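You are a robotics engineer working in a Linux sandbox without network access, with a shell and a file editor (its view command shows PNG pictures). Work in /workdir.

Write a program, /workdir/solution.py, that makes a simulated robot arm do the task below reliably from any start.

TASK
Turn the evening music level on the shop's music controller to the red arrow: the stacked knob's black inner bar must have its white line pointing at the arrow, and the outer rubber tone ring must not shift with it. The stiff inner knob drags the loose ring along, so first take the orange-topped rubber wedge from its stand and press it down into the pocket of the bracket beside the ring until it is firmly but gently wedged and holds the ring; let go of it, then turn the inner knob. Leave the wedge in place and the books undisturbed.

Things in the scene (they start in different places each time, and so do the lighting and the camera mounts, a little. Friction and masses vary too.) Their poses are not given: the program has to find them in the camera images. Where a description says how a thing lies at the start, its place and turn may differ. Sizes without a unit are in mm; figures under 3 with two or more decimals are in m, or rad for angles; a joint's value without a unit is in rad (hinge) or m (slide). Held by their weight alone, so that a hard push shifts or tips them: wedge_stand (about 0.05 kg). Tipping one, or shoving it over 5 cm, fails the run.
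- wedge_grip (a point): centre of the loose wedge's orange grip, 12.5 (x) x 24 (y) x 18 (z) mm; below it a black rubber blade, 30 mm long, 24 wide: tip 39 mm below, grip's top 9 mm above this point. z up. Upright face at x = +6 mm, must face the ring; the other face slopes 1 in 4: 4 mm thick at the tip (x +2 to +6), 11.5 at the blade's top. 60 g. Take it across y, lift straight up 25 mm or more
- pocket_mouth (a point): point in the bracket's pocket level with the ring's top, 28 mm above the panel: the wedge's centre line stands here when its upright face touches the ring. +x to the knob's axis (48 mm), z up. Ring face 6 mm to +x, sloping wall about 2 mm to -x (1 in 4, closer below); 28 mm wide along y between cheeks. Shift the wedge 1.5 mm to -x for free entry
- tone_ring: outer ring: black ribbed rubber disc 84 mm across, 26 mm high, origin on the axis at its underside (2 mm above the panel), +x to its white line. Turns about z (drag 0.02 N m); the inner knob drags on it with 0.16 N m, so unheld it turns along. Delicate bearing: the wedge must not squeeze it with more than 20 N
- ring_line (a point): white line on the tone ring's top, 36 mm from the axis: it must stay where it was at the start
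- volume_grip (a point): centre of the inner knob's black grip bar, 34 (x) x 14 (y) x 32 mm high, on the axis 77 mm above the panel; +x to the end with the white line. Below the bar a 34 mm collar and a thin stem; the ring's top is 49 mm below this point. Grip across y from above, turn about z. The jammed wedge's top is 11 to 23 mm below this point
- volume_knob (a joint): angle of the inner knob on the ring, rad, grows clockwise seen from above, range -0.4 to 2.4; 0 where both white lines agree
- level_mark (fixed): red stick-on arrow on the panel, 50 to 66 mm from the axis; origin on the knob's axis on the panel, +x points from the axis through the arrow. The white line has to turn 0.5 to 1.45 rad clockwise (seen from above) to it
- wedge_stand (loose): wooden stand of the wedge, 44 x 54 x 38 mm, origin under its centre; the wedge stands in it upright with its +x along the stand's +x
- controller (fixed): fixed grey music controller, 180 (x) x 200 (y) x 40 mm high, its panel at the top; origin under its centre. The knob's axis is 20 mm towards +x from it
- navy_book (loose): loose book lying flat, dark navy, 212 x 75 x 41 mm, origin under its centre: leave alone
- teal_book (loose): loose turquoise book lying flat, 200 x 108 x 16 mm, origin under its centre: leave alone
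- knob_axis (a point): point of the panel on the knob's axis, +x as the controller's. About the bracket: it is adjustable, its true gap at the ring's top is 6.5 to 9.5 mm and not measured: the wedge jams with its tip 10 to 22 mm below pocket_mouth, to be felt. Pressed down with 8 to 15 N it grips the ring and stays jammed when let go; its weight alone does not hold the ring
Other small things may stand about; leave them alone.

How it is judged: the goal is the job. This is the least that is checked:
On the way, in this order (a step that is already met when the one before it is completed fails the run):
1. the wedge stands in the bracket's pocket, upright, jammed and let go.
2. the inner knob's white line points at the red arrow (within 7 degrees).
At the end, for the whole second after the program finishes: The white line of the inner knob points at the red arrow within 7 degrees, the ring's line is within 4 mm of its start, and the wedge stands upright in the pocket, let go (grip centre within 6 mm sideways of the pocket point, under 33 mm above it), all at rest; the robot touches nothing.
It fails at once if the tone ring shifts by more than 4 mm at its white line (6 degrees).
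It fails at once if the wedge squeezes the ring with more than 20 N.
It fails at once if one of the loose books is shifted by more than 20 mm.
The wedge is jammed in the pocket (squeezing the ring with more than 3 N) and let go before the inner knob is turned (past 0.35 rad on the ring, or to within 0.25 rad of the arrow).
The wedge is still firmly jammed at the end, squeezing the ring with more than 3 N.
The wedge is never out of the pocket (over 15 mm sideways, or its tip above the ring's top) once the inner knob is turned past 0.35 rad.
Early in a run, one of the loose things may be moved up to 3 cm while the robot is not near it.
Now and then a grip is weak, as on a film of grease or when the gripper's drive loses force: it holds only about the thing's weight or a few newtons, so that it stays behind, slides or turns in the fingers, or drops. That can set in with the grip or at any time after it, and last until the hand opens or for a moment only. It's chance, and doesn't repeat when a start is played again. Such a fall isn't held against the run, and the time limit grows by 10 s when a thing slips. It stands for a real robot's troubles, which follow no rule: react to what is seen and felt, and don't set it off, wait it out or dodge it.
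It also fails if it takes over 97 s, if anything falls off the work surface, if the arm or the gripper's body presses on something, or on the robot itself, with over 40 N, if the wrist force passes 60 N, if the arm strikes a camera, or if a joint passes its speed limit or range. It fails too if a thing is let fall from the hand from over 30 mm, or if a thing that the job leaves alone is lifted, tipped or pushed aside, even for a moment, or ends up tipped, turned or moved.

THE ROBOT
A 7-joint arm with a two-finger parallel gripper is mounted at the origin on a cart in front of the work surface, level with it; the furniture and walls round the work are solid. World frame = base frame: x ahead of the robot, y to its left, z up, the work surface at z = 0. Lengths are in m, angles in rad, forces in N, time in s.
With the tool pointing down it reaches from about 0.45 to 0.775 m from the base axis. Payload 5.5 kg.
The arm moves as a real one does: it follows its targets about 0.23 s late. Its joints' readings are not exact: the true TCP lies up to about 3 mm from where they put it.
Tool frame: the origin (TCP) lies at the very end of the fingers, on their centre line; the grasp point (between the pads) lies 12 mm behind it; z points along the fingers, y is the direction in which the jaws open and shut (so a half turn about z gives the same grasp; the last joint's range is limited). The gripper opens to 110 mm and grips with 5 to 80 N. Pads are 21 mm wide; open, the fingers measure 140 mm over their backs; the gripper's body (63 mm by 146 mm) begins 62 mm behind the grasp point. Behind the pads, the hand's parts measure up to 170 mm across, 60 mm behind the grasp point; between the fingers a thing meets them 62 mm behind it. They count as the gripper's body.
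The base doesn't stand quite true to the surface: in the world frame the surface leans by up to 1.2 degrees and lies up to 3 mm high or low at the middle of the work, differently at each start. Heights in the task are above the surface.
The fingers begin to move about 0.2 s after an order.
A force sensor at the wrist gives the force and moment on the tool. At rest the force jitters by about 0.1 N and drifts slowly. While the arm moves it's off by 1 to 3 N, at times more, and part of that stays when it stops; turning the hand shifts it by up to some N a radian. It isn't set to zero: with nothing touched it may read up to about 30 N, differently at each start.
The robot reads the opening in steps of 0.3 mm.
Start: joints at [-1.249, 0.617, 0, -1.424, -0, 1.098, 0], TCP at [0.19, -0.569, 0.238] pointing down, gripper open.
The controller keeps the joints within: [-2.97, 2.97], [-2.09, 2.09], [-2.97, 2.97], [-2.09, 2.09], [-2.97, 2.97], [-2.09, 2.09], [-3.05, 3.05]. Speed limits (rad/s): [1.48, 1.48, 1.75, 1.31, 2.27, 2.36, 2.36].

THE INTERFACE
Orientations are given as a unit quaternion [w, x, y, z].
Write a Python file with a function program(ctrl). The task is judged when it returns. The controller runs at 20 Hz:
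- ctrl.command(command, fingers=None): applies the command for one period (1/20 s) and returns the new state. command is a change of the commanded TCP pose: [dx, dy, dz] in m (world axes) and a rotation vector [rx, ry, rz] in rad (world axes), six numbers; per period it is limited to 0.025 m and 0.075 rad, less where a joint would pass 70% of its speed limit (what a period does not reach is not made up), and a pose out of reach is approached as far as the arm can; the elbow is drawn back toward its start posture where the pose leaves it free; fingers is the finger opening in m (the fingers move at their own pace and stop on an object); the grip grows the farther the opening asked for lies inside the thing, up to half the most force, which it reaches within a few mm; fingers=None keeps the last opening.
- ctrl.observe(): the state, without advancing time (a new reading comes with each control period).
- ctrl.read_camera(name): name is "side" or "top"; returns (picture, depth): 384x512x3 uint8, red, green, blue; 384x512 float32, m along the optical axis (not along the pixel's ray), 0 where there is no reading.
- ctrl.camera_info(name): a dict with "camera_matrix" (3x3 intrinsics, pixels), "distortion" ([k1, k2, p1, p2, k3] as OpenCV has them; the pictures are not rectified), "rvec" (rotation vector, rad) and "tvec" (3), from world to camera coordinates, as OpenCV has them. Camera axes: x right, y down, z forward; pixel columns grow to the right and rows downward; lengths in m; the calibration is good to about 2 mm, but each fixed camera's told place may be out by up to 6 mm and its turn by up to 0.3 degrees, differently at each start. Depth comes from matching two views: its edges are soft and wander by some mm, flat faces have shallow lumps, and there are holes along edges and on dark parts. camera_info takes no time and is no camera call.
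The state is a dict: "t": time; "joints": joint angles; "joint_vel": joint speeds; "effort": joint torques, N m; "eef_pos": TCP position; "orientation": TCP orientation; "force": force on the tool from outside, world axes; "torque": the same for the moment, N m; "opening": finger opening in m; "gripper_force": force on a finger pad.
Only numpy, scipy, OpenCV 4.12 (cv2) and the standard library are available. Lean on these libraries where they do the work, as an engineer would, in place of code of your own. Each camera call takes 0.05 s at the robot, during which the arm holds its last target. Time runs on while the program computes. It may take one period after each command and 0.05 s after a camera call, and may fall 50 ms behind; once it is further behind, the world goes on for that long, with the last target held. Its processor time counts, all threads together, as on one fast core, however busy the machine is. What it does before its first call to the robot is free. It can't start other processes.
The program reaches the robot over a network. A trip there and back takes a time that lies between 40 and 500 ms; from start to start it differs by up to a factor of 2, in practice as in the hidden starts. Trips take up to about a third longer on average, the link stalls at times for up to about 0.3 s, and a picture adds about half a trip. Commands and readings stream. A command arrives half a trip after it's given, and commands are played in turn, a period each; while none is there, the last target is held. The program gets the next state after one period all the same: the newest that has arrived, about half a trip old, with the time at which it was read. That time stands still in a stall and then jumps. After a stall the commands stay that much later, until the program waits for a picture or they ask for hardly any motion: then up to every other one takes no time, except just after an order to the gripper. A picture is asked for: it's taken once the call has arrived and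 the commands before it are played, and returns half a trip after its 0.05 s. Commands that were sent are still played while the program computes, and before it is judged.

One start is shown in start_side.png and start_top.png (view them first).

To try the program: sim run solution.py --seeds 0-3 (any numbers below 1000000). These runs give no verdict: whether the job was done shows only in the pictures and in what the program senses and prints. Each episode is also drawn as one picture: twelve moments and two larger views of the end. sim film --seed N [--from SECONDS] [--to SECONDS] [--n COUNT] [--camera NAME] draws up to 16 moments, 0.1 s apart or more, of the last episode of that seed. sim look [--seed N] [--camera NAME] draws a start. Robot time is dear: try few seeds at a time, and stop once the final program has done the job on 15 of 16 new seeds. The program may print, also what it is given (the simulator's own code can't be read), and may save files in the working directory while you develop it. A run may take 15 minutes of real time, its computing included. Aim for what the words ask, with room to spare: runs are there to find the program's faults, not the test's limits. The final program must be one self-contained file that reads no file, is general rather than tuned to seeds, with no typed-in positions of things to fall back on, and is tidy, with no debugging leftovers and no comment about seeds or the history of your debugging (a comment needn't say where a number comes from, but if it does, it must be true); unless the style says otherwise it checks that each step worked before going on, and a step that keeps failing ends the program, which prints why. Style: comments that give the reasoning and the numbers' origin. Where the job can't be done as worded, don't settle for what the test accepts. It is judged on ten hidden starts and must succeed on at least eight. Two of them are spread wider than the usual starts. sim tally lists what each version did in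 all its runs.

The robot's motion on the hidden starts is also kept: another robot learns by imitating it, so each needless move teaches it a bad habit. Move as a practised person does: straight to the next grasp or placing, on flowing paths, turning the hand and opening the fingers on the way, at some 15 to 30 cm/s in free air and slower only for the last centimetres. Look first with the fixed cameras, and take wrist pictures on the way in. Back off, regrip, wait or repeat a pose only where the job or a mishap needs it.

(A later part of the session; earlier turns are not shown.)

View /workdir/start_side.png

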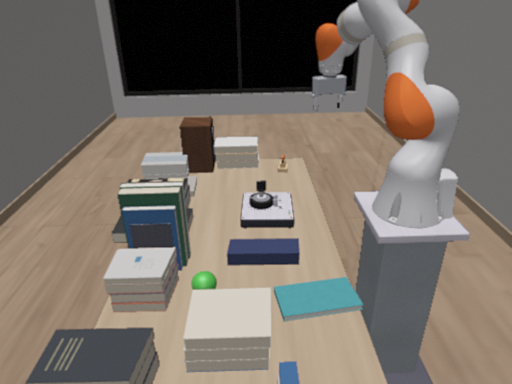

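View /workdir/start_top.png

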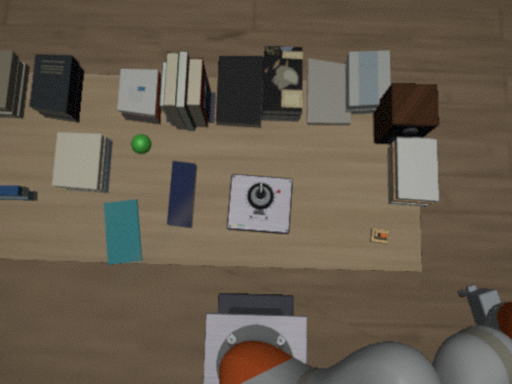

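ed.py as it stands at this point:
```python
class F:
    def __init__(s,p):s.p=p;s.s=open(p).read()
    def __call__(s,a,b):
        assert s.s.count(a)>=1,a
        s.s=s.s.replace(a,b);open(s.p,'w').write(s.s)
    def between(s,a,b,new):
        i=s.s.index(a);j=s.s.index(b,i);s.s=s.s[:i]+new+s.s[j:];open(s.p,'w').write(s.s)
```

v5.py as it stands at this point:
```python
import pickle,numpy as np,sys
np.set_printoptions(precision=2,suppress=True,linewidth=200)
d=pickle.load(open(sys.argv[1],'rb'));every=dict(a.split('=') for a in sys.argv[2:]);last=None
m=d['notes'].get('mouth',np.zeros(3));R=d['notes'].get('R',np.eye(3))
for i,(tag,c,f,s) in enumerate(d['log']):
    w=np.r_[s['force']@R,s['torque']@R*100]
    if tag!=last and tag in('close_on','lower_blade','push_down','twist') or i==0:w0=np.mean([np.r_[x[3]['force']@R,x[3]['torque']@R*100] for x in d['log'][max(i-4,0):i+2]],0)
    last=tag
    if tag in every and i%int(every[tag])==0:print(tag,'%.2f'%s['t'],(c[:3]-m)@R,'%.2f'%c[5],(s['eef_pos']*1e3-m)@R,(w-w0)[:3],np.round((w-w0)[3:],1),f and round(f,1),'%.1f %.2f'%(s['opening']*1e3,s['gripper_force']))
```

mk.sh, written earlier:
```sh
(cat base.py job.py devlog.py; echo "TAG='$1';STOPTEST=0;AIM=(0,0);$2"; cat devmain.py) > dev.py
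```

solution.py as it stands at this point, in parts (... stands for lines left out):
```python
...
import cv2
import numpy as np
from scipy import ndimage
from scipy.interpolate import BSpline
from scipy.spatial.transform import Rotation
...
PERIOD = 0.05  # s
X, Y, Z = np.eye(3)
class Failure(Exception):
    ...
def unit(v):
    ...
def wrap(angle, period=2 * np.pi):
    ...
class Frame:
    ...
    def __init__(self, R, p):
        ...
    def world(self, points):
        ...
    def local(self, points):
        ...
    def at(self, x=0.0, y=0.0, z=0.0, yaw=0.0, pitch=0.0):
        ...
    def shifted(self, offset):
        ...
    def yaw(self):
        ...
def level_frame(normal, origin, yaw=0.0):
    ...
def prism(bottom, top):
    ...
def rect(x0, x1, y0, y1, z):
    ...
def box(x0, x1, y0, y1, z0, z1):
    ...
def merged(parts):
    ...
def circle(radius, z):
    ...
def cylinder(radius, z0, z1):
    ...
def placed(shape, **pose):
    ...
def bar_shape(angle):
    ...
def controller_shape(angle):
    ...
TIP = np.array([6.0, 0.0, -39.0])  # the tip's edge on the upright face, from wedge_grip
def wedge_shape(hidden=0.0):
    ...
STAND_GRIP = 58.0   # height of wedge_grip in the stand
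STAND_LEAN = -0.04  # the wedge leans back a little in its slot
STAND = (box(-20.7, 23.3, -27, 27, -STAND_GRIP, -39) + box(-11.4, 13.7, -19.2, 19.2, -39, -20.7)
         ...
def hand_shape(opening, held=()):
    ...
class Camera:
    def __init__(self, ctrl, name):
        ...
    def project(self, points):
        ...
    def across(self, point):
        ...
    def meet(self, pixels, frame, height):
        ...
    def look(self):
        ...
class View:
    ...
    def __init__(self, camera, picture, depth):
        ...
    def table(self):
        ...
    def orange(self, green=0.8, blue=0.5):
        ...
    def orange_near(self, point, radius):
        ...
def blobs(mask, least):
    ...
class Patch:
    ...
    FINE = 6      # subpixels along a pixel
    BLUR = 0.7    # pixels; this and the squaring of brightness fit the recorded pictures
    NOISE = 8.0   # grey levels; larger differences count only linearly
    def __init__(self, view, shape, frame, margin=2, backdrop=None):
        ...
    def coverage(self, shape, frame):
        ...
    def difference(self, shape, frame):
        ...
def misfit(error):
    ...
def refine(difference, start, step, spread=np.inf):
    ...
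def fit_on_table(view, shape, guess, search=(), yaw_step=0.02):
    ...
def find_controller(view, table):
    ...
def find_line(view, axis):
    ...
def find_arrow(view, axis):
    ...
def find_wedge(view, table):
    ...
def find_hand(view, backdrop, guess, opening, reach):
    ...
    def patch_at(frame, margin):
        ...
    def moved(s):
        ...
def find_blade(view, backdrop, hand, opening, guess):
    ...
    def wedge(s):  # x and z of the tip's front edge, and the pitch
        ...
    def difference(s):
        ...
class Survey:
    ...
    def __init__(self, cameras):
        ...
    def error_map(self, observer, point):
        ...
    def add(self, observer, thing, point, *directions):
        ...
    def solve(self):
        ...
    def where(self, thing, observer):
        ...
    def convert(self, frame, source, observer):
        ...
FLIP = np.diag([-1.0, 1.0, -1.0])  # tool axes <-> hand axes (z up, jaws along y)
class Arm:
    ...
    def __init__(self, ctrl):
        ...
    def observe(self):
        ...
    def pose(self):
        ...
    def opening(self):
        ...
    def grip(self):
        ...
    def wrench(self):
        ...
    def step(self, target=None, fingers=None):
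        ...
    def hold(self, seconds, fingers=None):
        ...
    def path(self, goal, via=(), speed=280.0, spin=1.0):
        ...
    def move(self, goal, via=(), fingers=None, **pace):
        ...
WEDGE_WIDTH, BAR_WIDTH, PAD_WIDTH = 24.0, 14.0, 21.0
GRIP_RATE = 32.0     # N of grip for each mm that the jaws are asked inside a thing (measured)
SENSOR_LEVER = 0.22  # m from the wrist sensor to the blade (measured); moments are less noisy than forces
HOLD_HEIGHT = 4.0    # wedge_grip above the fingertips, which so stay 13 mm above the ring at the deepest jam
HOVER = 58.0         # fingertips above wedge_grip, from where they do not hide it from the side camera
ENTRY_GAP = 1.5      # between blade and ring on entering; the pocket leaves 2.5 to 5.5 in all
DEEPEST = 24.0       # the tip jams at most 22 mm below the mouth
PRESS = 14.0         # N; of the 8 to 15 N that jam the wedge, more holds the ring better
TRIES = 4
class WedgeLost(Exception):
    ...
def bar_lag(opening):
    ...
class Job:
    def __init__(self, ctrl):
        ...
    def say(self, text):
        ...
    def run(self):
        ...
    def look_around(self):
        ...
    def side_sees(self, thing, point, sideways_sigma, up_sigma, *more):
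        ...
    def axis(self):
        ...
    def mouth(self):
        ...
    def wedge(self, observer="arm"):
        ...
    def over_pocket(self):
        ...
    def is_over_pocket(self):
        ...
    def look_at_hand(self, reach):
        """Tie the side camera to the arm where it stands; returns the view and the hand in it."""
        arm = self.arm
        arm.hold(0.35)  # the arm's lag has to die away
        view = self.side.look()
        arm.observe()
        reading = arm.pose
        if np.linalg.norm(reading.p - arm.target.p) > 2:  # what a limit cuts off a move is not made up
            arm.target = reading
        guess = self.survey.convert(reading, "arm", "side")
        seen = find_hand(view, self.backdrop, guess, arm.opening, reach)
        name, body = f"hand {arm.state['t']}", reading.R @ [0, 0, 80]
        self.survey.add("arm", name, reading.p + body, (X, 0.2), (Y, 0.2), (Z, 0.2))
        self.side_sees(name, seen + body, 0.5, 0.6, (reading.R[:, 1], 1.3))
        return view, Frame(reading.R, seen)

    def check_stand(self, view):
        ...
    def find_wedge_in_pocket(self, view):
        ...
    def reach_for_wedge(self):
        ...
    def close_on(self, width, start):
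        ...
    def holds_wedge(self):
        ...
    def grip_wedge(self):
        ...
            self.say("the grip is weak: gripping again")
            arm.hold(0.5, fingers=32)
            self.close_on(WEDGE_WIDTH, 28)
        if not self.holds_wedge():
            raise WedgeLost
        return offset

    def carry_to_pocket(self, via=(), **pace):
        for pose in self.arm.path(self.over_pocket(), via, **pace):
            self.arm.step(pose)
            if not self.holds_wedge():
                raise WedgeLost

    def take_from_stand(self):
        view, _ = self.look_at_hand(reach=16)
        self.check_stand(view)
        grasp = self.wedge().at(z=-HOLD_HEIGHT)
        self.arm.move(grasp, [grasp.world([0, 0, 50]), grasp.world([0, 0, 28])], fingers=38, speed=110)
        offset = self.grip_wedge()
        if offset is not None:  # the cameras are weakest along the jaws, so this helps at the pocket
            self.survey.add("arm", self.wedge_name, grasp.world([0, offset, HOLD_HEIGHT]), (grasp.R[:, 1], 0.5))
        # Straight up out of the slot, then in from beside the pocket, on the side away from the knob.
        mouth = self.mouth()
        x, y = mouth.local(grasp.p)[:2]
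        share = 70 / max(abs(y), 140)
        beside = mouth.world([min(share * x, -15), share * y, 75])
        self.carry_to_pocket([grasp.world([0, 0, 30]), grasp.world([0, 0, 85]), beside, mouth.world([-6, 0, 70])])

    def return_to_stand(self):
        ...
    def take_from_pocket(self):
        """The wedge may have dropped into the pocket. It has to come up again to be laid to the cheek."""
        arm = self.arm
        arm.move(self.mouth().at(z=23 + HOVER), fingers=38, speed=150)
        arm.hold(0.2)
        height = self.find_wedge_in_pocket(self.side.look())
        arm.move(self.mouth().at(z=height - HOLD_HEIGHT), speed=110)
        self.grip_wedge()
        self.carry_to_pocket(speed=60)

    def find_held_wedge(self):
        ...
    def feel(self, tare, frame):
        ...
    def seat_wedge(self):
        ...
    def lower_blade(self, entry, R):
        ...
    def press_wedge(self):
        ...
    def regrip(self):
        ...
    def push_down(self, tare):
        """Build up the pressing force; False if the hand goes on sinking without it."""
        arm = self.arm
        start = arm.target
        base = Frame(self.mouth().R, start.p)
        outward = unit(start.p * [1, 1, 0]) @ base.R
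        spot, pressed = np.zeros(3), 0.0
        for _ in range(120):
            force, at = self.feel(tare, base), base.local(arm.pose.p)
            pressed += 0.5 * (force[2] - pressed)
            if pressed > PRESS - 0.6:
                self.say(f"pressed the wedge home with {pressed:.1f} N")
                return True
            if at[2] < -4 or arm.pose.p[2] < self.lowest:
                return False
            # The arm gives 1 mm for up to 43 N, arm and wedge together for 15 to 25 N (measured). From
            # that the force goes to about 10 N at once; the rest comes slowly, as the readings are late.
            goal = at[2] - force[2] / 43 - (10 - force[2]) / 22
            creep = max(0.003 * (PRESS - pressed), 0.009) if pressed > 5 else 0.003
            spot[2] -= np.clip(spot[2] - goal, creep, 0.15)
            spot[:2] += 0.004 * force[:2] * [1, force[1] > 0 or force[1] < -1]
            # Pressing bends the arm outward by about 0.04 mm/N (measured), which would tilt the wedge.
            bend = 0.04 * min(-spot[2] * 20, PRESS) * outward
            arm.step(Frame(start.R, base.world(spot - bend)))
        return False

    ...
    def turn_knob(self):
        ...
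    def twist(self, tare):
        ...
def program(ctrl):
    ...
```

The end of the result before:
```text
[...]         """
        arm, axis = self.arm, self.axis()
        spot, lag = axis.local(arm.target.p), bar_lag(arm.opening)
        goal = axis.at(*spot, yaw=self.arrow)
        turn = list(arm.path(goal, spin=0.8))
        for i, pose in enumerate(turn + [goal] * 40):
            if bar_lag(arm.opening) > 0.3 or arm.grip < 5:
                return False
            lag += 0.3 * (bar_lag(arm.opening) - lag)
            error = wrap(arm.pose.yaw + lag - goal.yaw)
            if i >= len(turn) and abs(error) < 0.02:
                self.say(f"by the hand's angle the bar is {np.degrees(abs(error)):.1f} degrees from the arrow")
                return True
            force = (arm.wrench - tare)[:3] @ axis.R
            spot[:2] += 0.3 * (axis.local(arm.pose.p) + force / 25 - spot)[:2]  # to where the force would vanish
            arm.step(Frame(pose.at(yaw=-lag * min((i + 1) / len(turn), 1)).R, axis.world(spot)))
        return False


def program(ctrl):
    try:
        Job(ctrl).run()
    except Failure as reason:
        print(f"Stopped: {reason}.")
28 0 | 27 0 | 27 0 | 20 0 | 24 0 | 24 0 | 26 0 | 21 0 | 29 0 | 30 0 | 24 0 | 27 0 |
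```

```bash
cd /workdir && export OMP_NUM_THREADS=1; cat > ed4.py <<'E'
from ed import F
j=F('job.py')
j("""        return self.arm.grip > 0.05 and self.arm.opening > WEDGE_WIDTH - 1
""","""        \"\"\"With a firm grip ordered, empty jaws shut past the wedge's width; the force alone may lapse.\"\"\"
        return self.arm.opening > WEDGE_WIDTH - 1
""")
j("""            if not self.holds_wedge():
                raise WedgeLost
            if force[2]""","""            if arm.grip < 0.05:
                raise WedgeLost
            if force[2]""")
j("""        arm.move(self.mouth().at(z=23 + HOVER), fingers=38, speed=150)
""","""        arm.hold(0.3, fingers=38)
        arm.move(self.mouth().at(z=23 + HOVER), speed=150)
""")
j("""            raise Failure("the wedge's blade is not to be seen below the fingers")
""","""            self.say("the blade does not stand out in the picture: going by the grasp, and by feel")
            return usual
""")
j("""            if abs(x) < 8 and 8 < height < 38:  # jammed, it is 17 to 29 mm up; shading puts this reading up to 6 mm out
""","""            # Jammed, it is 17 to 29 mm up; shading puts this reading up to 6 mm out.
            if abs(x) < 8 and 8 < height < 38:
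""")
j("""        grip = Frame(R, entry.world([at[0], cheek, at[2]]))
        off = self.mouth().local(grip.p)[1] - 2
""","""        off = self.mouth().local(entry.world([at[0], cheek, at[2]]))[1] - 2
""")
j("""    def return_to_stand(self):
        \"\"\"The wedge may have stayed behind in its stand.\"\"\"""","""    def return_to_stand(self):
        \"\"\"The wedge may have stayed behind in its stand; the side camera tells from the hover.\"\"\"""")
F('base.py')("Returns None if no blade is there.","Returns None if no blade is to be made out.")
E
python3 ed4.py; cat base.py job.py | grep -v '#DEV$' > solution.py; python3 -m pyflakes solution.py; sim run solution.py --seeds 100-103
```

```text
seed 100: ran (24.21 s, 0.47 s of it while the program computed)
  peaks (forces smoothed over 0.04 s; joint_speed as a share of its limit): {'wrist_N': 14.67, 'joint_speed': 0.41}
  printed:
      0.0 s  the knob has to turn 58 degrees
     16.8 s  pressed the wedge home with 13.4 N
     21.3 s  by the hand's angle the bar is 1.0 degrees from the arrow
     22.5 s  done
seed 101: ran (28.65 s, 0.57 s of it while the program computed)
  peaks (forces smoothed over 0.04 s; joint_speed as a share of its limit): {'wrist_N': 14.18, 'joint_speed': 0.36}
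  printed:
      0.0 s  the knob has to turn 58 degrees
     21.3 s  pressed the wedge home with 13.5 N
     25.8 s  by the hand's angle the bar is 1.0 degrees from the arrow
     26.9 s  done
seed 102: ran (24.04 s, 0.47 s of it while the program computed)
  peaks (forces smoothed over 0.04 s; joint_speed as a share of its limit): {'wrist_N': 14.71, 'joint_speed': 0.38}
  printed:
      0.0 s  the knob has to turn 55 degrees
     16.9 s  pressed the wedge home with 13.7 N
     21.2 s  by the hand's angle the bar is 0.7 degrees from the arrow
     22.4 s  done
seed 103: ran (22.9 s, 0.44 s of it while the program computed)
  peaks (forces smoothed over 0.04 s; joint_speed as a share of its limit): {'wrist_N': 14.91, 'joint_speed': 0.32}
  printed:
      0.0 s  the knob has to turn 48 degrees
     15.9 s  pressed the wedge home with 13.5 N
     20.1 s  by the hand's angle the bar is 1.1 degrees from the arrow
     21.2 s  done
seed 100 drawn, picture: /workdir/pics/film_48_100.png
seed 101 drawn, picture: /workdir/pics/film_48_101.png
seed 102 drawn, picture: /workdir/pics/film_48_102.png
seed 103 drawn, picture: /workdir/pics/film_48_103.png
4 run
```

View /workdir/pics/film_48_100.png

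```bash
cd /workdir && sim film --help; python3 -c "
import cv2;print(cv2.imread('pics/film_48_100.png').shape)"
```

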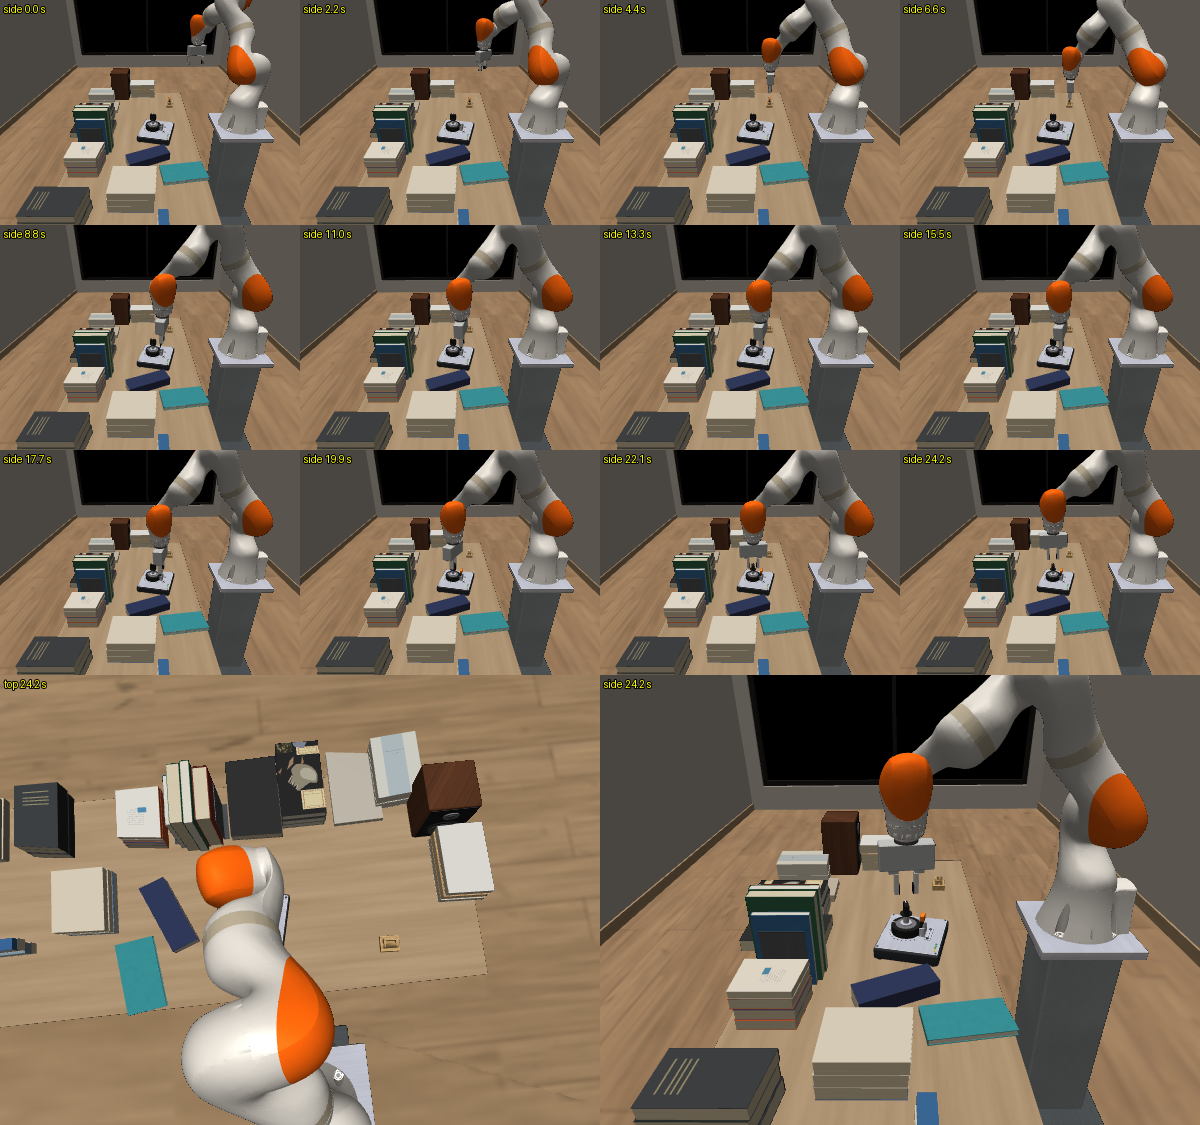

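```text
usage: sim film [-h] [--seed SEED] [--from START] [--to STOP] [--n N]
                [--camera CAMERA]

options:
  -h, --help       show this help message and exit
  --seed SEED
  --from START
  --to STOP
  --n N
  --camera CAMERA
(1125, 1200, 3)
```

```bash
cd /workdir && sim film --seed 100 --from 0 --to 24.2 --n 2 --camera side; sim film --seed 100 --from 24 --to 24.2 --n 1 --camera side; ls -t pics | head -3; python3 -c "
import cv2,glob,os
for f in sorted(glob.glob('pics/*'),key=os.path.getmtime)[-2:]:print(f,cv2.imread(f).shape)"
```

```text
picture: /workdir/pics/part_1_100.png
picture: /workdir/pics/part_2_100.png
part_2_100.png
part_1_100.png
film_48_103.png
pics/part_1_100.png (450, 1200, 3)
pics/part_2_100.png (450, 1200, 3)
```

```bash
cd /workdir && cat > ring.py <<'E'
import cv2,numpy as np,subprocess,sys
ims=[]
for s in sys.argv[1:]:
    p=subprocess.run(f'sim film --seed {s} --n 2 --camera side',shell=True,capture_output=True,text=True).stdout.split()[-1]
    im=cv2.imread(p);a,b=im[:,:600],im[:,600:]
    B,G,R=b.astype(int).transpose(2,0,1);m=(R>120)&(B<.45*R)&(G>.45*R)&(G<.8*R);m[:215]=0;m[:,430:]=0;m[330:]=0;m[:,:250]=0
    m&=cv2.dilate((a.min(2)>150).astype(np.uint8)*(np.ptp(a,axis=2)<25),np.ones((15,15)))>0
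    m&=abs(a.astype(int)-b).sum(2)>60
    y,x=np.median(np.argwhere(m),0).astype(int)
    ims.append(np.vstack([cv2.resize(i[y-22:y+22,x-42:x+12],None,fx=9,fy=9,interpolation=cv2.INTER_CUBIC) for i in(a,b)]))
cv2.imwrite('pics/a.png',np.hstack(ims))
E
python3 ring.py 100 101 102 103
```

View /workdir/pics/a.png

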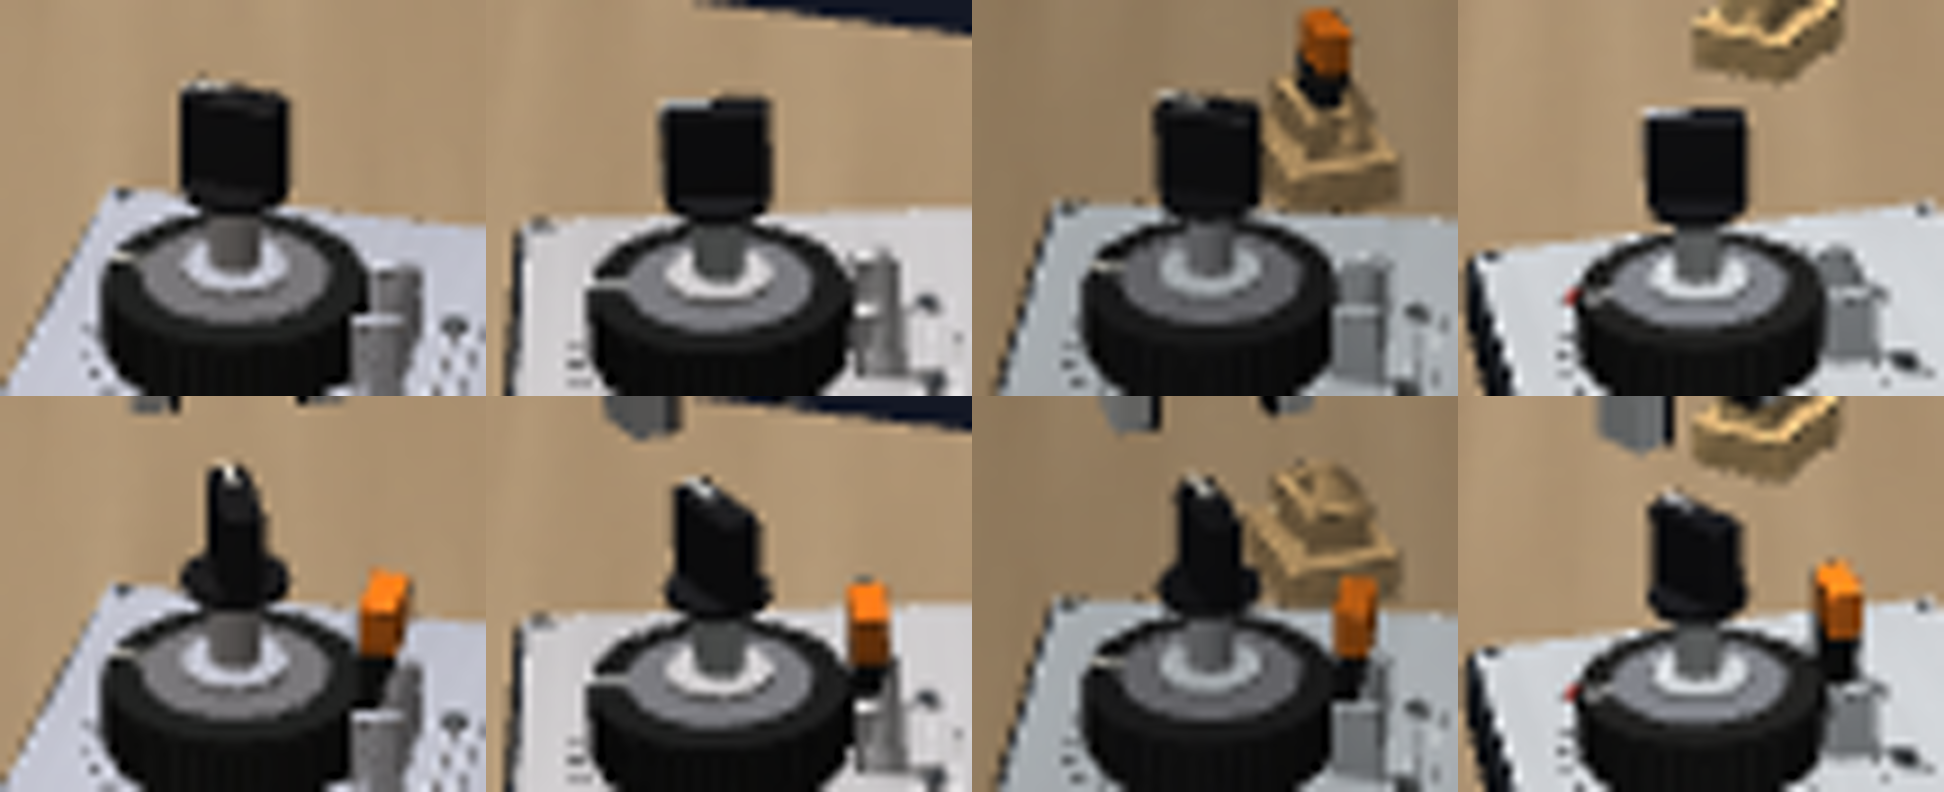

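```bash
cd /workdir && sim run solution.py --seeds 104-107 | grep -v "drawn\|printed"; python3 ring.py 104 105 106 107
```

View /workdir/pics/a.png

```text
seed 104: ran (25.7 s, 0.51 s of it while the program computed)
  peaks (forces smoothed over 0.04 s; joint_speed as a share of its limit): {'wrist_N': 17.71, 'joint_speed': 0.62}
      0.0 s  the knob has to turn 48 degrees
     18.6 s  pressed the wedge home with 14.3 N
     22.8 s  by the hand's angle the bar is 1.0 degrees from the arrow
     24.0 s  done
seed 105: ran (24.42 s, 0.5 s of it while the program computed)
  peaks (forces smoothed over 0.04 s; joint_speed as a share of its limit): {'wrist_N': 14.42, 'joint_speed': 0.33}
      0.0 s  the knob has to turn 56 degrees
     17.4 s  pressed the wedge home with 13.4 N
     21.6 s  by the hand's angle the bar is 1.0 degrees from the arrow
     22.8 s  done
seed 106: ran (28.41 s, 0.44 s of it while the program computed)
  peaks (forces smoothed over 0.04 s; joint_speed as a share of its limit): {'wrist_N': 14.35, 'joint_speed': 0.36}
      0.0 s  the knob has to turn 65 degrees
     20.6 s  pressed the wedge home with 13.6 N
     25.4 s  by the hand's angle the bar is 1.0 degrees from the arrow
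     26.6 s  done
seed 107: ran (25.66 s, 0.49 s of it while the program computed)
  peaks (forces smoothed over 0.04 s; joint_speed as a share of its limit): {'wrist_N': 14.4, 'joint_speed': 0.3}
      0.0 s  the knob has to turn 73 degrees
     18.0 s  pressed the wedge home with 13.4 N
     22.8 s  by the hand's angle the bar is 1.0 degrees from the arrow
     23.9 s  done
4 run
```

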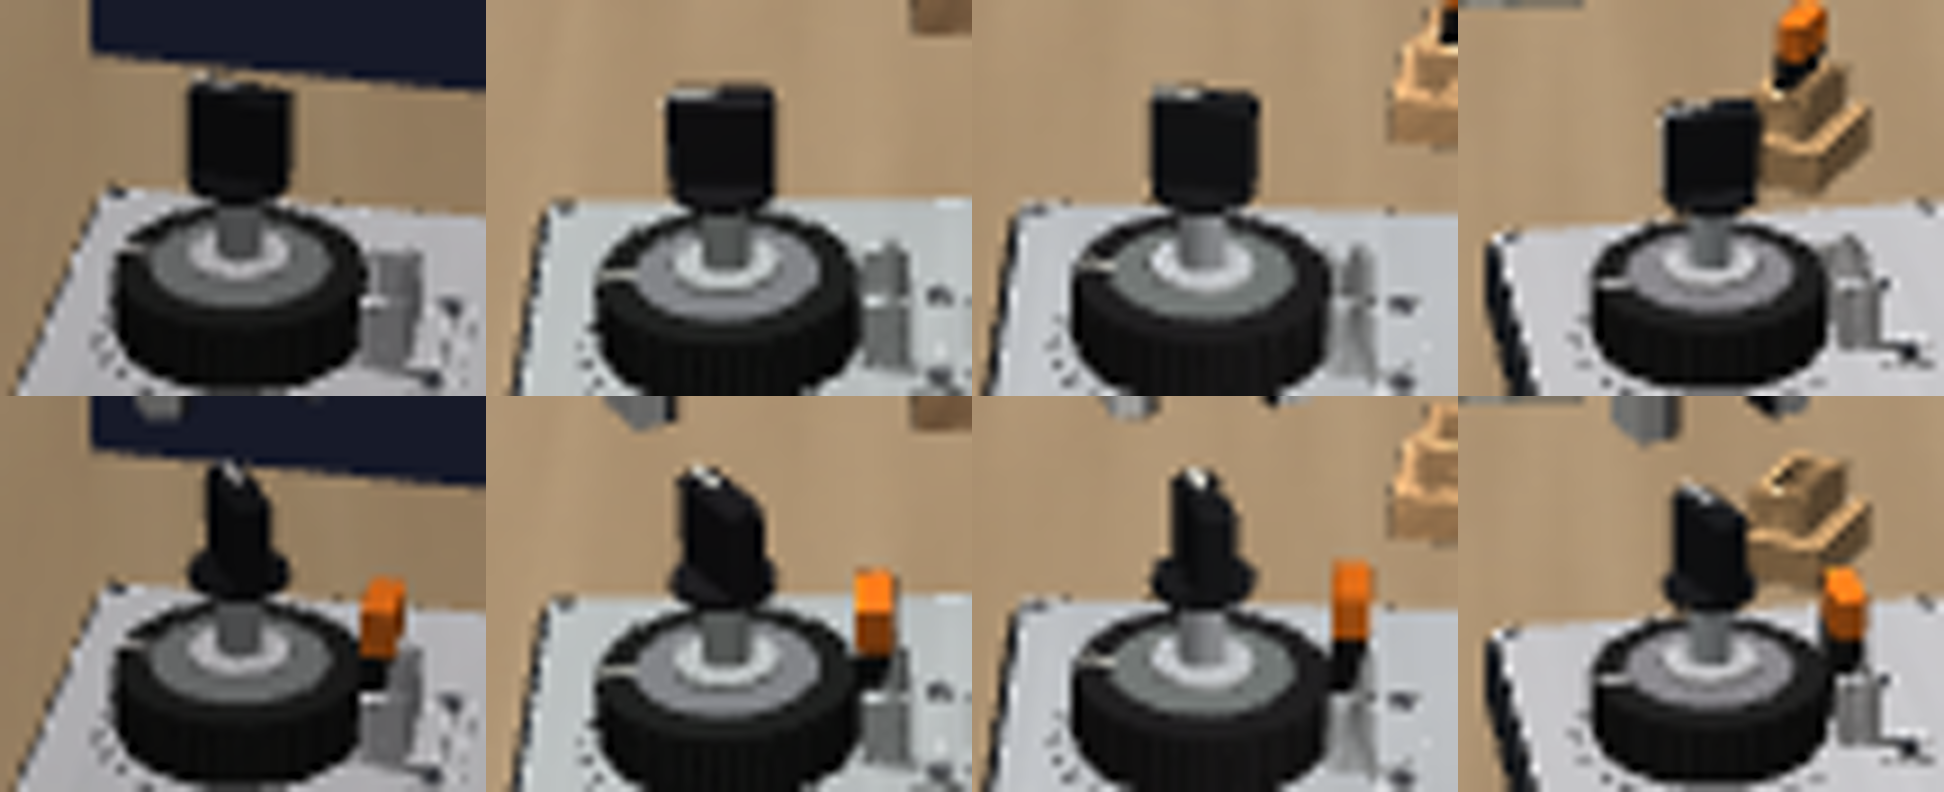

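```bash
cd /workdir && export OMP_NUM_THREADS=1; sh mk.sh g1 "" && sim run dev.py --seeds 104 | tail -18; python3 v5.py data/g1* regrip=1 push_down=1 press_wedge=1 | cut -c1-150
```

```text
      6.1 s  hand [-2.6   2.31  3.11] vs guess [-3.17  2.17 -1.02]
      6.1 s  stand change 0.48 [ 0.94 -1.64 -0.57] 0.01
      8.3 s  grasp offset 1.0939999999999976 opening 23.6 grip 29.8
     10.9 s  hand [-3.15  2.88  4.02] vs guess [-0.44  1.5   0.68]
     10.9 s  held [-0.55  0.    7.15] tip [  7.13   0.   -31.55] pitch -0.043 fused [  7.3   -0.02 -33.34]
     14.5 s  cheek [ 0.19  2.67 -6.54]
     17.2 s  stop at [  1.98   2.95 -17.8 ] force [ 1.05 -1.1   5.48]
     18.6 s  pressed the wedge home with 13.7 N
     18.6 s  at [ 0.16  0.57 -0.33] force [-0.43  0.02 14.6 ]
     19.8 s  wedge in pocket at 1.2 18.6 n 23
     21.1 s  bar opening 14.2 grip 39.1
     22.9 s  by the hand's angle the bar is 0.8 degrees from the arrow
     22.9 s  AXIS ERROR [ 0.39  0.99 70.83] opening 14.2 lag 0.041
     24.0 s  wedge in pocket at 1.2 18.6 n 23
     24.0 s  done
    /workdir/data/g1_5380.9.pkl
seed 104 drawn, picture: /workdir/pics/film_53_104.png
1 run
regrip 17.23 [  2.03   2.38 -18.3 ] 1.06 [  2.11   2.95 -18.18] [-0.05 -1.7  12.63] [-35.1  19.3   0.5] 25.5 23.9 5.85
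regrip 17.27 [  2.03   2.38 -18.3 ] 1.06 [  2.16   2.94 -18.39] [-0.61 -1.93 12.89] [-38.2  36.3   0.7] 25.5 23.9 5.87
regrip 17.32 [  2.03   2.38 -18.3 ] 1.06 [  2.2    2.94 -18.62] [-0.94 -2.03 12.85] [-39.3  38.8   1.2] 25.5 23.9 5.89
regrip 17.38 [  2.03   2.38 -18.3 ] 1.06 [  2.22   2.93 -18.72] [-1.36 -1.81 12.96] [-39.9  45.    1.2] 25.5 23.9 5.89
regrip 17.43 [  2.03   2.38 -18.3 ] 1.06 [  2.21   2.92 -18.68] [-1.44 -1.75  8.93] [-36.4  42.1   1.7] 25.5 23.9 5.89
regrip 17.48 [  2.03   2.38 -18.3 ] 1.06 [  2.2    2.92 -18.65] [-0.92 -1.29  5.01] [-29.3  28.9   1.3] 23.4 23.9 5.90
regrip 17.52 [  2.03   2.38 -18.3 ] 1.06 [  2.19   2.91 -18.63] [ 0.45 -0.24  0.46] [-1.6 -0.6  0. ] 23.4 24.2 0.00
regrip 17.57 [  2.03   2.38 -18.3 ] 1.06 [  2.22   2.96 -18.61] [ 0.37 -0.35  0.57] [0.1 0.3 0.3] 23.4 25.0 0.00
regrip 17.62 [  2.03   2.38 -18.3 ] 1.06 [  2.23   2.98 -18.56] [ 0.38 -0.23  0.74] [0.  0.6 0.1] 23.4 25.3 0.00
regrip 17.68 [  2.03   2.38 -18.3 ] 1.06 [  2.23   2.98 -18.53] [ 0.3  -0.33  0.67] [-0.2  0.7  0.4] 23.4 25.6 0.00
regrip 17.73 [  2.03   2.38 -18.3 ] 1.06 [  2.24   2.98 -18.5 ] [ 0.1  -0.31  0.69] [-0.1  1.   0.5] 23.4 25.6 0.00
regrip 17.77 [  2.03   2.38 -18.3 ] 1.06 [  2.24   2.98 -18.48] [ 0.35 -0.3   0.75] [-0.3  0.3 -0.4] 23.4 25.0 0.00
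regrip 17.82 [  2.03   2.38 -18.3 ] 1.06 [  2.24   2.98 -18.47] [ 0.25 -0.77  0.53] [-14.8   0.6   0.3] 23.4 23.9 0.76
regrip 17.88 [  2.03   2.38 -18.3 ] 1.06 [  2.24   2.97 -18.46] [ 0.31 -0.15  0.34] [ 0.4 -0.1 -0. ] 23.4 23.9 18.95
regrip 17.93 [  2.03   2.38 -18.3 ] 1.06 [  2.24   2.97 -18.46] [ 0.38 -0.29  0.15] [ 0.8 -0.8 -0.3] 23.4 23.9 19.63
regrip 17.98 [  2.03   2.38 -18.3 ] 1.06 [  2.24   2.96 -18.46] [ 0.2  -0.23  0.28] [ 0.2 -1.1 -0.2] 23.4 23.9 19.66
push_down 18.02 [  1.92   2.34 -18.45] 1.06 [  2.24   2.97 -18.46] [ 0.04  0.02 -0.08] [ 2.9 -1.1  0.1] 23.4 23.9 19.66
push_down 18.07 [  1.81   2.3  -18.6 ] 1.06 [  2.24   2.96 -18.46] [ 0.08 -0.01 -0.24] [ 2.5 -1.1 -0.8] 23.4 23.9 19.66
push_down 18.12 [  1.7    2.27 -18.76] 1.06 [  2.24   2.97 -18.46] [ 0.08  0.14 -0.15] [ 3.7 -1.3 -0.3] 23.4 23.9 19.66
push_down 18.18 [  1.58   2.23 -18.91] 1.06 [  2.24   2.97 -18.46] [ 0.07  0.09 -0.14] [ 2.3 -0.3  0.3] 23.4 23.9 19.66
push_down 18.23 [  1.56   2.22 -18.93] 1.06 [  2.24   2.96 -18.47] [-0.07  0.13  0.73] [ 4.  -0.9 -0.2] 23.4 23.9 19.66
push_down 18.27 [  1.56   2.22 -18.94] 1.06 [  2.25   2.97 -18.49] [0.02 0.43 2.22] [ 5.1 -3.3 -0.1] 23.4 23.9 19.66
push_down 18.32 [  1.56   2.22 -18.94] 1.06 [  2.24   2.97 -18.51] [0.2 0.4 4.8] [ 4.6 -1.7 -0.1] 23.4 23.9 19.66
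push_down 18.38 [  1.56   2.22 -18.94] 1.06 [  2.23   2.96 -18.54] [0.21 0.24 7.97] [3.9 3.9 0.6] 23.4 23.9 19.67
push_down 18.43 [  1.54   2.21 -18.97] 1.06 [  2.22   2.96 -18.57] [ 0.09  0.25 10.76] [ 2.9  6.  -0.3] 23.4 23.9 19.67
push_down 18.48 [  1.52   2.21 -18.99] 1.06 [  2.22   2.96 -18.58] [ 0.01  0.14 12.86] [ 2.2  9.8 -0. ] 23.4 23.9 19.67
push_down 18.52 [  1.51   2.21 -19.  ] 1.06 [  2.21   2.95 -18.6 ] [-0.03 -0.04 13.41] [ 1.1 10.9  0.4] 23.4 23.9 19.67
push_down 18.57 [  1.5    2.2  -19.01] 1.06 [  2.2    2.95 -18.61] [-0.09  0.09 14.69] [ 2.1 12.8  0.3] 23.4 23.9 19.67
push_down 18.62 [  1.5    2.2  -19.02] 1.06 [  2.2    2.95 -18.63] [ 0.06  0.13 15.07] [ 2.3 10.9  0.2] 23.4 23.9 19.67
press_wedge 18.68 [  1.5    2.2  -19.02] 1.06 [  2.19   2.95 -18.64] [-0.05  0.13 16.11] [ 2.8 11.8  1.5] 42.0 23.9 19.67
press_wedge 18.73 [  1.5    2.2  -19.02] 1.06 [  2.19   2.95 -18.65] [ 0.02  0.1  16.44] [ 1.9 12.5  0.3] 42.0 23.9 19.67
press_wedge 18.77 [  1.5    2.2  -19.02] 1.06 [  2.18   2.94 -18.66] [ 0.36  0.05 15.37] [0.6 5.1 0.1] 42.0 23.9 19.67
press_wedge 18.82 [  1.5    2.2  -19.02] 1.06 [  2.19   2.94 -18.68] [ 0.09  0.24 16.37] [ 1.8  7.3 -0.2] 42.0 23.9 19.68
press_wedge 18.88 [  1.5    2.2  -19.02] 1.06 [  2.18   2.94 -18.69] [ 0.09  0.2  16.8 ] [2.6 7.8 0.3] 42.0 23.9 19.68
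press_wedge 18.93 [  1.5    2.2  -19.02] 1.06 [  2.18   2.94 -18.69] [ 0.3   0.19 16.57] [2.  7.1 1. ] 42.0 23.9 19.68
```

```bash
cd /workdir && export OMP_NUM_THREADS=1; python3 - <<'E'
import pickle,glob,numpy as np
np.set_printoptions(precision=3,suppress=True,linewidth=200)
lim=np.array([1.48, 1.48, 1.75, 1.31, 2.27, 2.36, 2.36])
for f in sorted(glob.glob('data/g1*')+glob.glob('data/f[1-6]*')):
    d=pickle.load(open(f,'rb'));L=[x for x in d['log'] if x[0]!='dev']
    v=np.array([abs(np.array(x[3]['joint_vel']))/lim for x in L]);i,j=np.unravel_index(v.argmax(),v.shape)
    print(f,L[i][0],j+1,'%.2f'%v.max(),[(np.array(d['log'][i-1][1][:3]-s['eef_pos']*1e3),float(np.abs(s['joint_vel']).max().round(4))) for t,n,r,s,i in d['pics'] if t=='look_at_hand'][:2])
    P=[x for x in L if x[0]=='push_down'];R=d['notes']['R'];F=np.array([x[3]['force']@R[:,2] for x in P]);z=np.array([x[1][2] for x in P])
    print('   K',round((F[-1]-F[0])/(z[0]+.15-z[-1]),1),len(P),(F-F[0])[:30:2].round(1))
E
```

```text
data/f1_5456.3.pkl reach_for_wedge 1 0.35 [(array([-0.008,  0.046, -0.142]), 0.0384), (array([ 0.087, -0.092, -0.063]), 0.0022)]
   K 14.9 54 [ 0.   0.2  0.   1.2  4.4  6.3  7.9  8.   8.8  8.6  9.2  9.3 10.2 10.8 10.7]
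data/f1_5521.0.pkl carry_to_pocket 4 0.59 [(array([ 0.042,  0.019, -0.177]), 0.0632), (array([ 0.07 ,  0.109, -0.098]), 0.0029)]
   K 17.1 44 [ 0.   0.   0.3  2.6  6.5  8.   9.3  9.2 10.1 10.4 11.1 11.5 11.9 11.9 12.5]
data/f2_5642.4.pkl carry_to_pocket 4 0.50 [(array([ 0.04 ,  0.023, -0.188]), 0.0657), (array([ 0.034,  0.138, -0.112]), 0.0038)]
   K 23.5 20 [ 0.   0.   0.7  5.3 10.6 12.3 13.4 12.9 13.4 14.3]
data/f3_5520.6.pkl carry_to_pocket 1 0.38 [(array([-0.016,  0.043, -0.133]), 0.0278), (array([ 0.044, -0.114, -0.074]), 0.0066)]
   K 22.7 21 [ 0.  -0.3 -0.2  0.9  5.4  9.7 11.5 13.1 13.5 13.9 15.1]
data/f4_5414.8.pkl reach_for_wedge 1 0.37 [(array([-0.012,  0.05 , -0.17 ]), 0.0456), (array([ 0.099, -0.101, -0.077]), 0.0026)]
   K 16.3 38 [ 0.  -0.2  0.1  2.   5.6  7.2  8.3  8.8  9.4  9.8 10.4 11.  11.7 12.  12.4]
data/f5_5344.4.pkl carry_to_pocket 1 0.39 [(array([ 0.014,  0.026, -0.16 ]), 0.0459), (array([ 0.059,  0.109, -0.088]), 0.0029)]
   K 17.2 40 [ 0.  -0.3 -0.3  1.9  5.5  7.9  9.2 10.3 10.4 10.7 10.9 11.6 12.1 12.5 13.3]
data/f6_5506.6.pkl carry_to_pocket 4 0.43 [(array([ 0.02 ,  0.016, -0.129]), 0.0371), (array([ 0.002, -0.001, -0.038]), 0.0084)]
   K 14.0 48 [ 0.  -0.1 -0.1  0.5  3.3  5.9  6.9  7.7  7.5  8.4  8.8  9.1  9.2 10.2 11.2]
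data/g1_5380.9.pkl carry_to_pocket 4 0.62 [(array([-0.   ,  0.078, -0.191]), 0.0313), (array([-0.282, -0.7  ,  0.029]), 0.0056)]
   K 21.3 13 [ 0.  -0.1  0.8  4.9 10.8 13.5 15.1]
```

```bash
cd /workdir && export OMP_NUM_THREADS=1; cat > ed5.py <<'E'
from ed import F
j=F('job.py')
j("""        if np.linalg.norm(reading.p - arm.target.p) > 2:  # what a limit cuts off a move is not made up
            arm.target = reading
""","""        # What a joint's speed limit cuts off a move is not made up, and shows as more than the arm's lag.
        if np.linalg.norm(reading.p - arm.target.p) > 0.3 + 50 * np.abs(arm.state["joint_vel"]).max():
            arm.target = reading
""")
j("""        self.carry_to_pocket([grasp.world([0, 0, 30]), grasp.world([0, 0, 85]), beside, mouth.world([-6, 0, 70])])
""","""        via = [grasp.world([0, 0, 30]), grasp.world([0, 0, 85]), beside, mouth.world([-6, 0, 70])]
        self.carry_to_pocket(via, speed=240)
""")
j("def carry_to_pocket(self, via=(), **pace):\n        for pose in self.arm.path(self.over_pocket(), via, **pace):","def carry_to_pocket(self, via, speed):\n        for pose in self.arm.path(self.over_pocket(), via, speed):")
j("self.carry_to_pocket(speed=60)","self.carry_to_pocket([], speed=60)")
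j("""        spot, pressed = np.zeros(3), 0.0
        for _ in range(120):
            force, at = self.feel(tare, base), base.local(arm.pose.p)
""","""        spot, pressed, unloaded = np.zeros(3), 0.0, arm.pose.p
        for i in range(160):
            force, at = self.feel(tare, base), (arm.pose.p - unloaded) @ base.R
""")
j.between("            # The arm gives 1 mm for up to","            spot[2] -= np.clip(spot[2] - goal","""            # The arm gives 1 mm for up to 43 N, arm and wedge together for 14 to 24 N (measured). From
            # that the force goes to about 9 N at once. It takes 0.7 s to show; then the rest comes slowly.
            goal = at[2] - force[2] / 43 - (9 - force[2]) / 22
            creep = max(0.0035 * (PRESS - pressed), 0.005) if i * PERIOD > 0.7 else 0.0
""")
E
python3 ed5.py; cat base.py job.py | grep -v '#DEV$' > solution.py; python3 -m pyflakes solution.py; sim run solution.py --seeds 104 | grep -v "drawn\|printed";sim run solution.py --seeds 200-203 | grep -v "drawn\|printed"; python3 ring.py 200 201 202 203
```

View /workdir/pics/a.png

```text
seed 104: ran (27.4 s, 0.44 s of it while the program computed)
  peaks (forces smoothed over 0.04 s; joint_speed as a share of its limit): {'wrist_N': 14.43, 'joint_speed': 0.55}
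      0.0 s  the knob has to turn 47 degrees
     20.4 s  pressed the wedge home with 13.6 N
     24.6 s  by the hand's angle the bar is 1.0 degrees from the arrow
     25.8 s  done
1 run
seed 200: ran (27.32 s, 0.43 s of it while the program computed)
  peaks (forces smoothed over 0.04 s; joint_speed as a share of its limit): {'wrist_N': 14.3, 'joint_speed': 0.34}
      0.0 s  the knob has to turn 65 degrees
     19.9 s  pressed the wedge home with 13.5 N
     24.4 s  by the hand's angle the bar is 1.0 degrees from the arrow
     25.4 s  done
seed 201: ran (29.13 s, 0.39 s of it while the program computed)
  peaks (forces smoothed over 0.04 s; joint_speed as a share of its limit): {'wrist_N': 14.22, 'joint_speed': 0.39}
      0.0 s  the knob has to turn 66 degrees
     21.7 s  pressed the wedge home with 13.4 N
     26.3 s  by the hand's angle the bar is 0.9 degrees from the arrow
     27.4 s  done
seed 202: ran (25.66 s, 0.42 s of it while the program computed)
  peaks (forces smoothed over 0.04 s; joint_speed as a share of its limit): {'wrist_N': 14.33, 'joint_speed': 0.45}
      0.0 s  the knob has to turn 49 degrees
     18.5 s  pressed the wedge home with 13.5 N
     22.8 s  by the hand's angle the bar is 0.9 degrees from the arrow
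     24.0 s  done
seed 203: ran (28.56 s, 0.43 s of it while the program computed)
  peaks (forces smoothed over 0.04 s; joint_speed as a share of its limit): {'wrist_N': 14.23, 'joint_speed': 0.41}
      0.0 s  the knob has to turn 57 degrees
     21.3 s  pressed the wedge home with 13.5 N
     25.7 s  by the hand's angle the bar is 0.8 degrees from the arrow
     26.9 s  done
4 run
```

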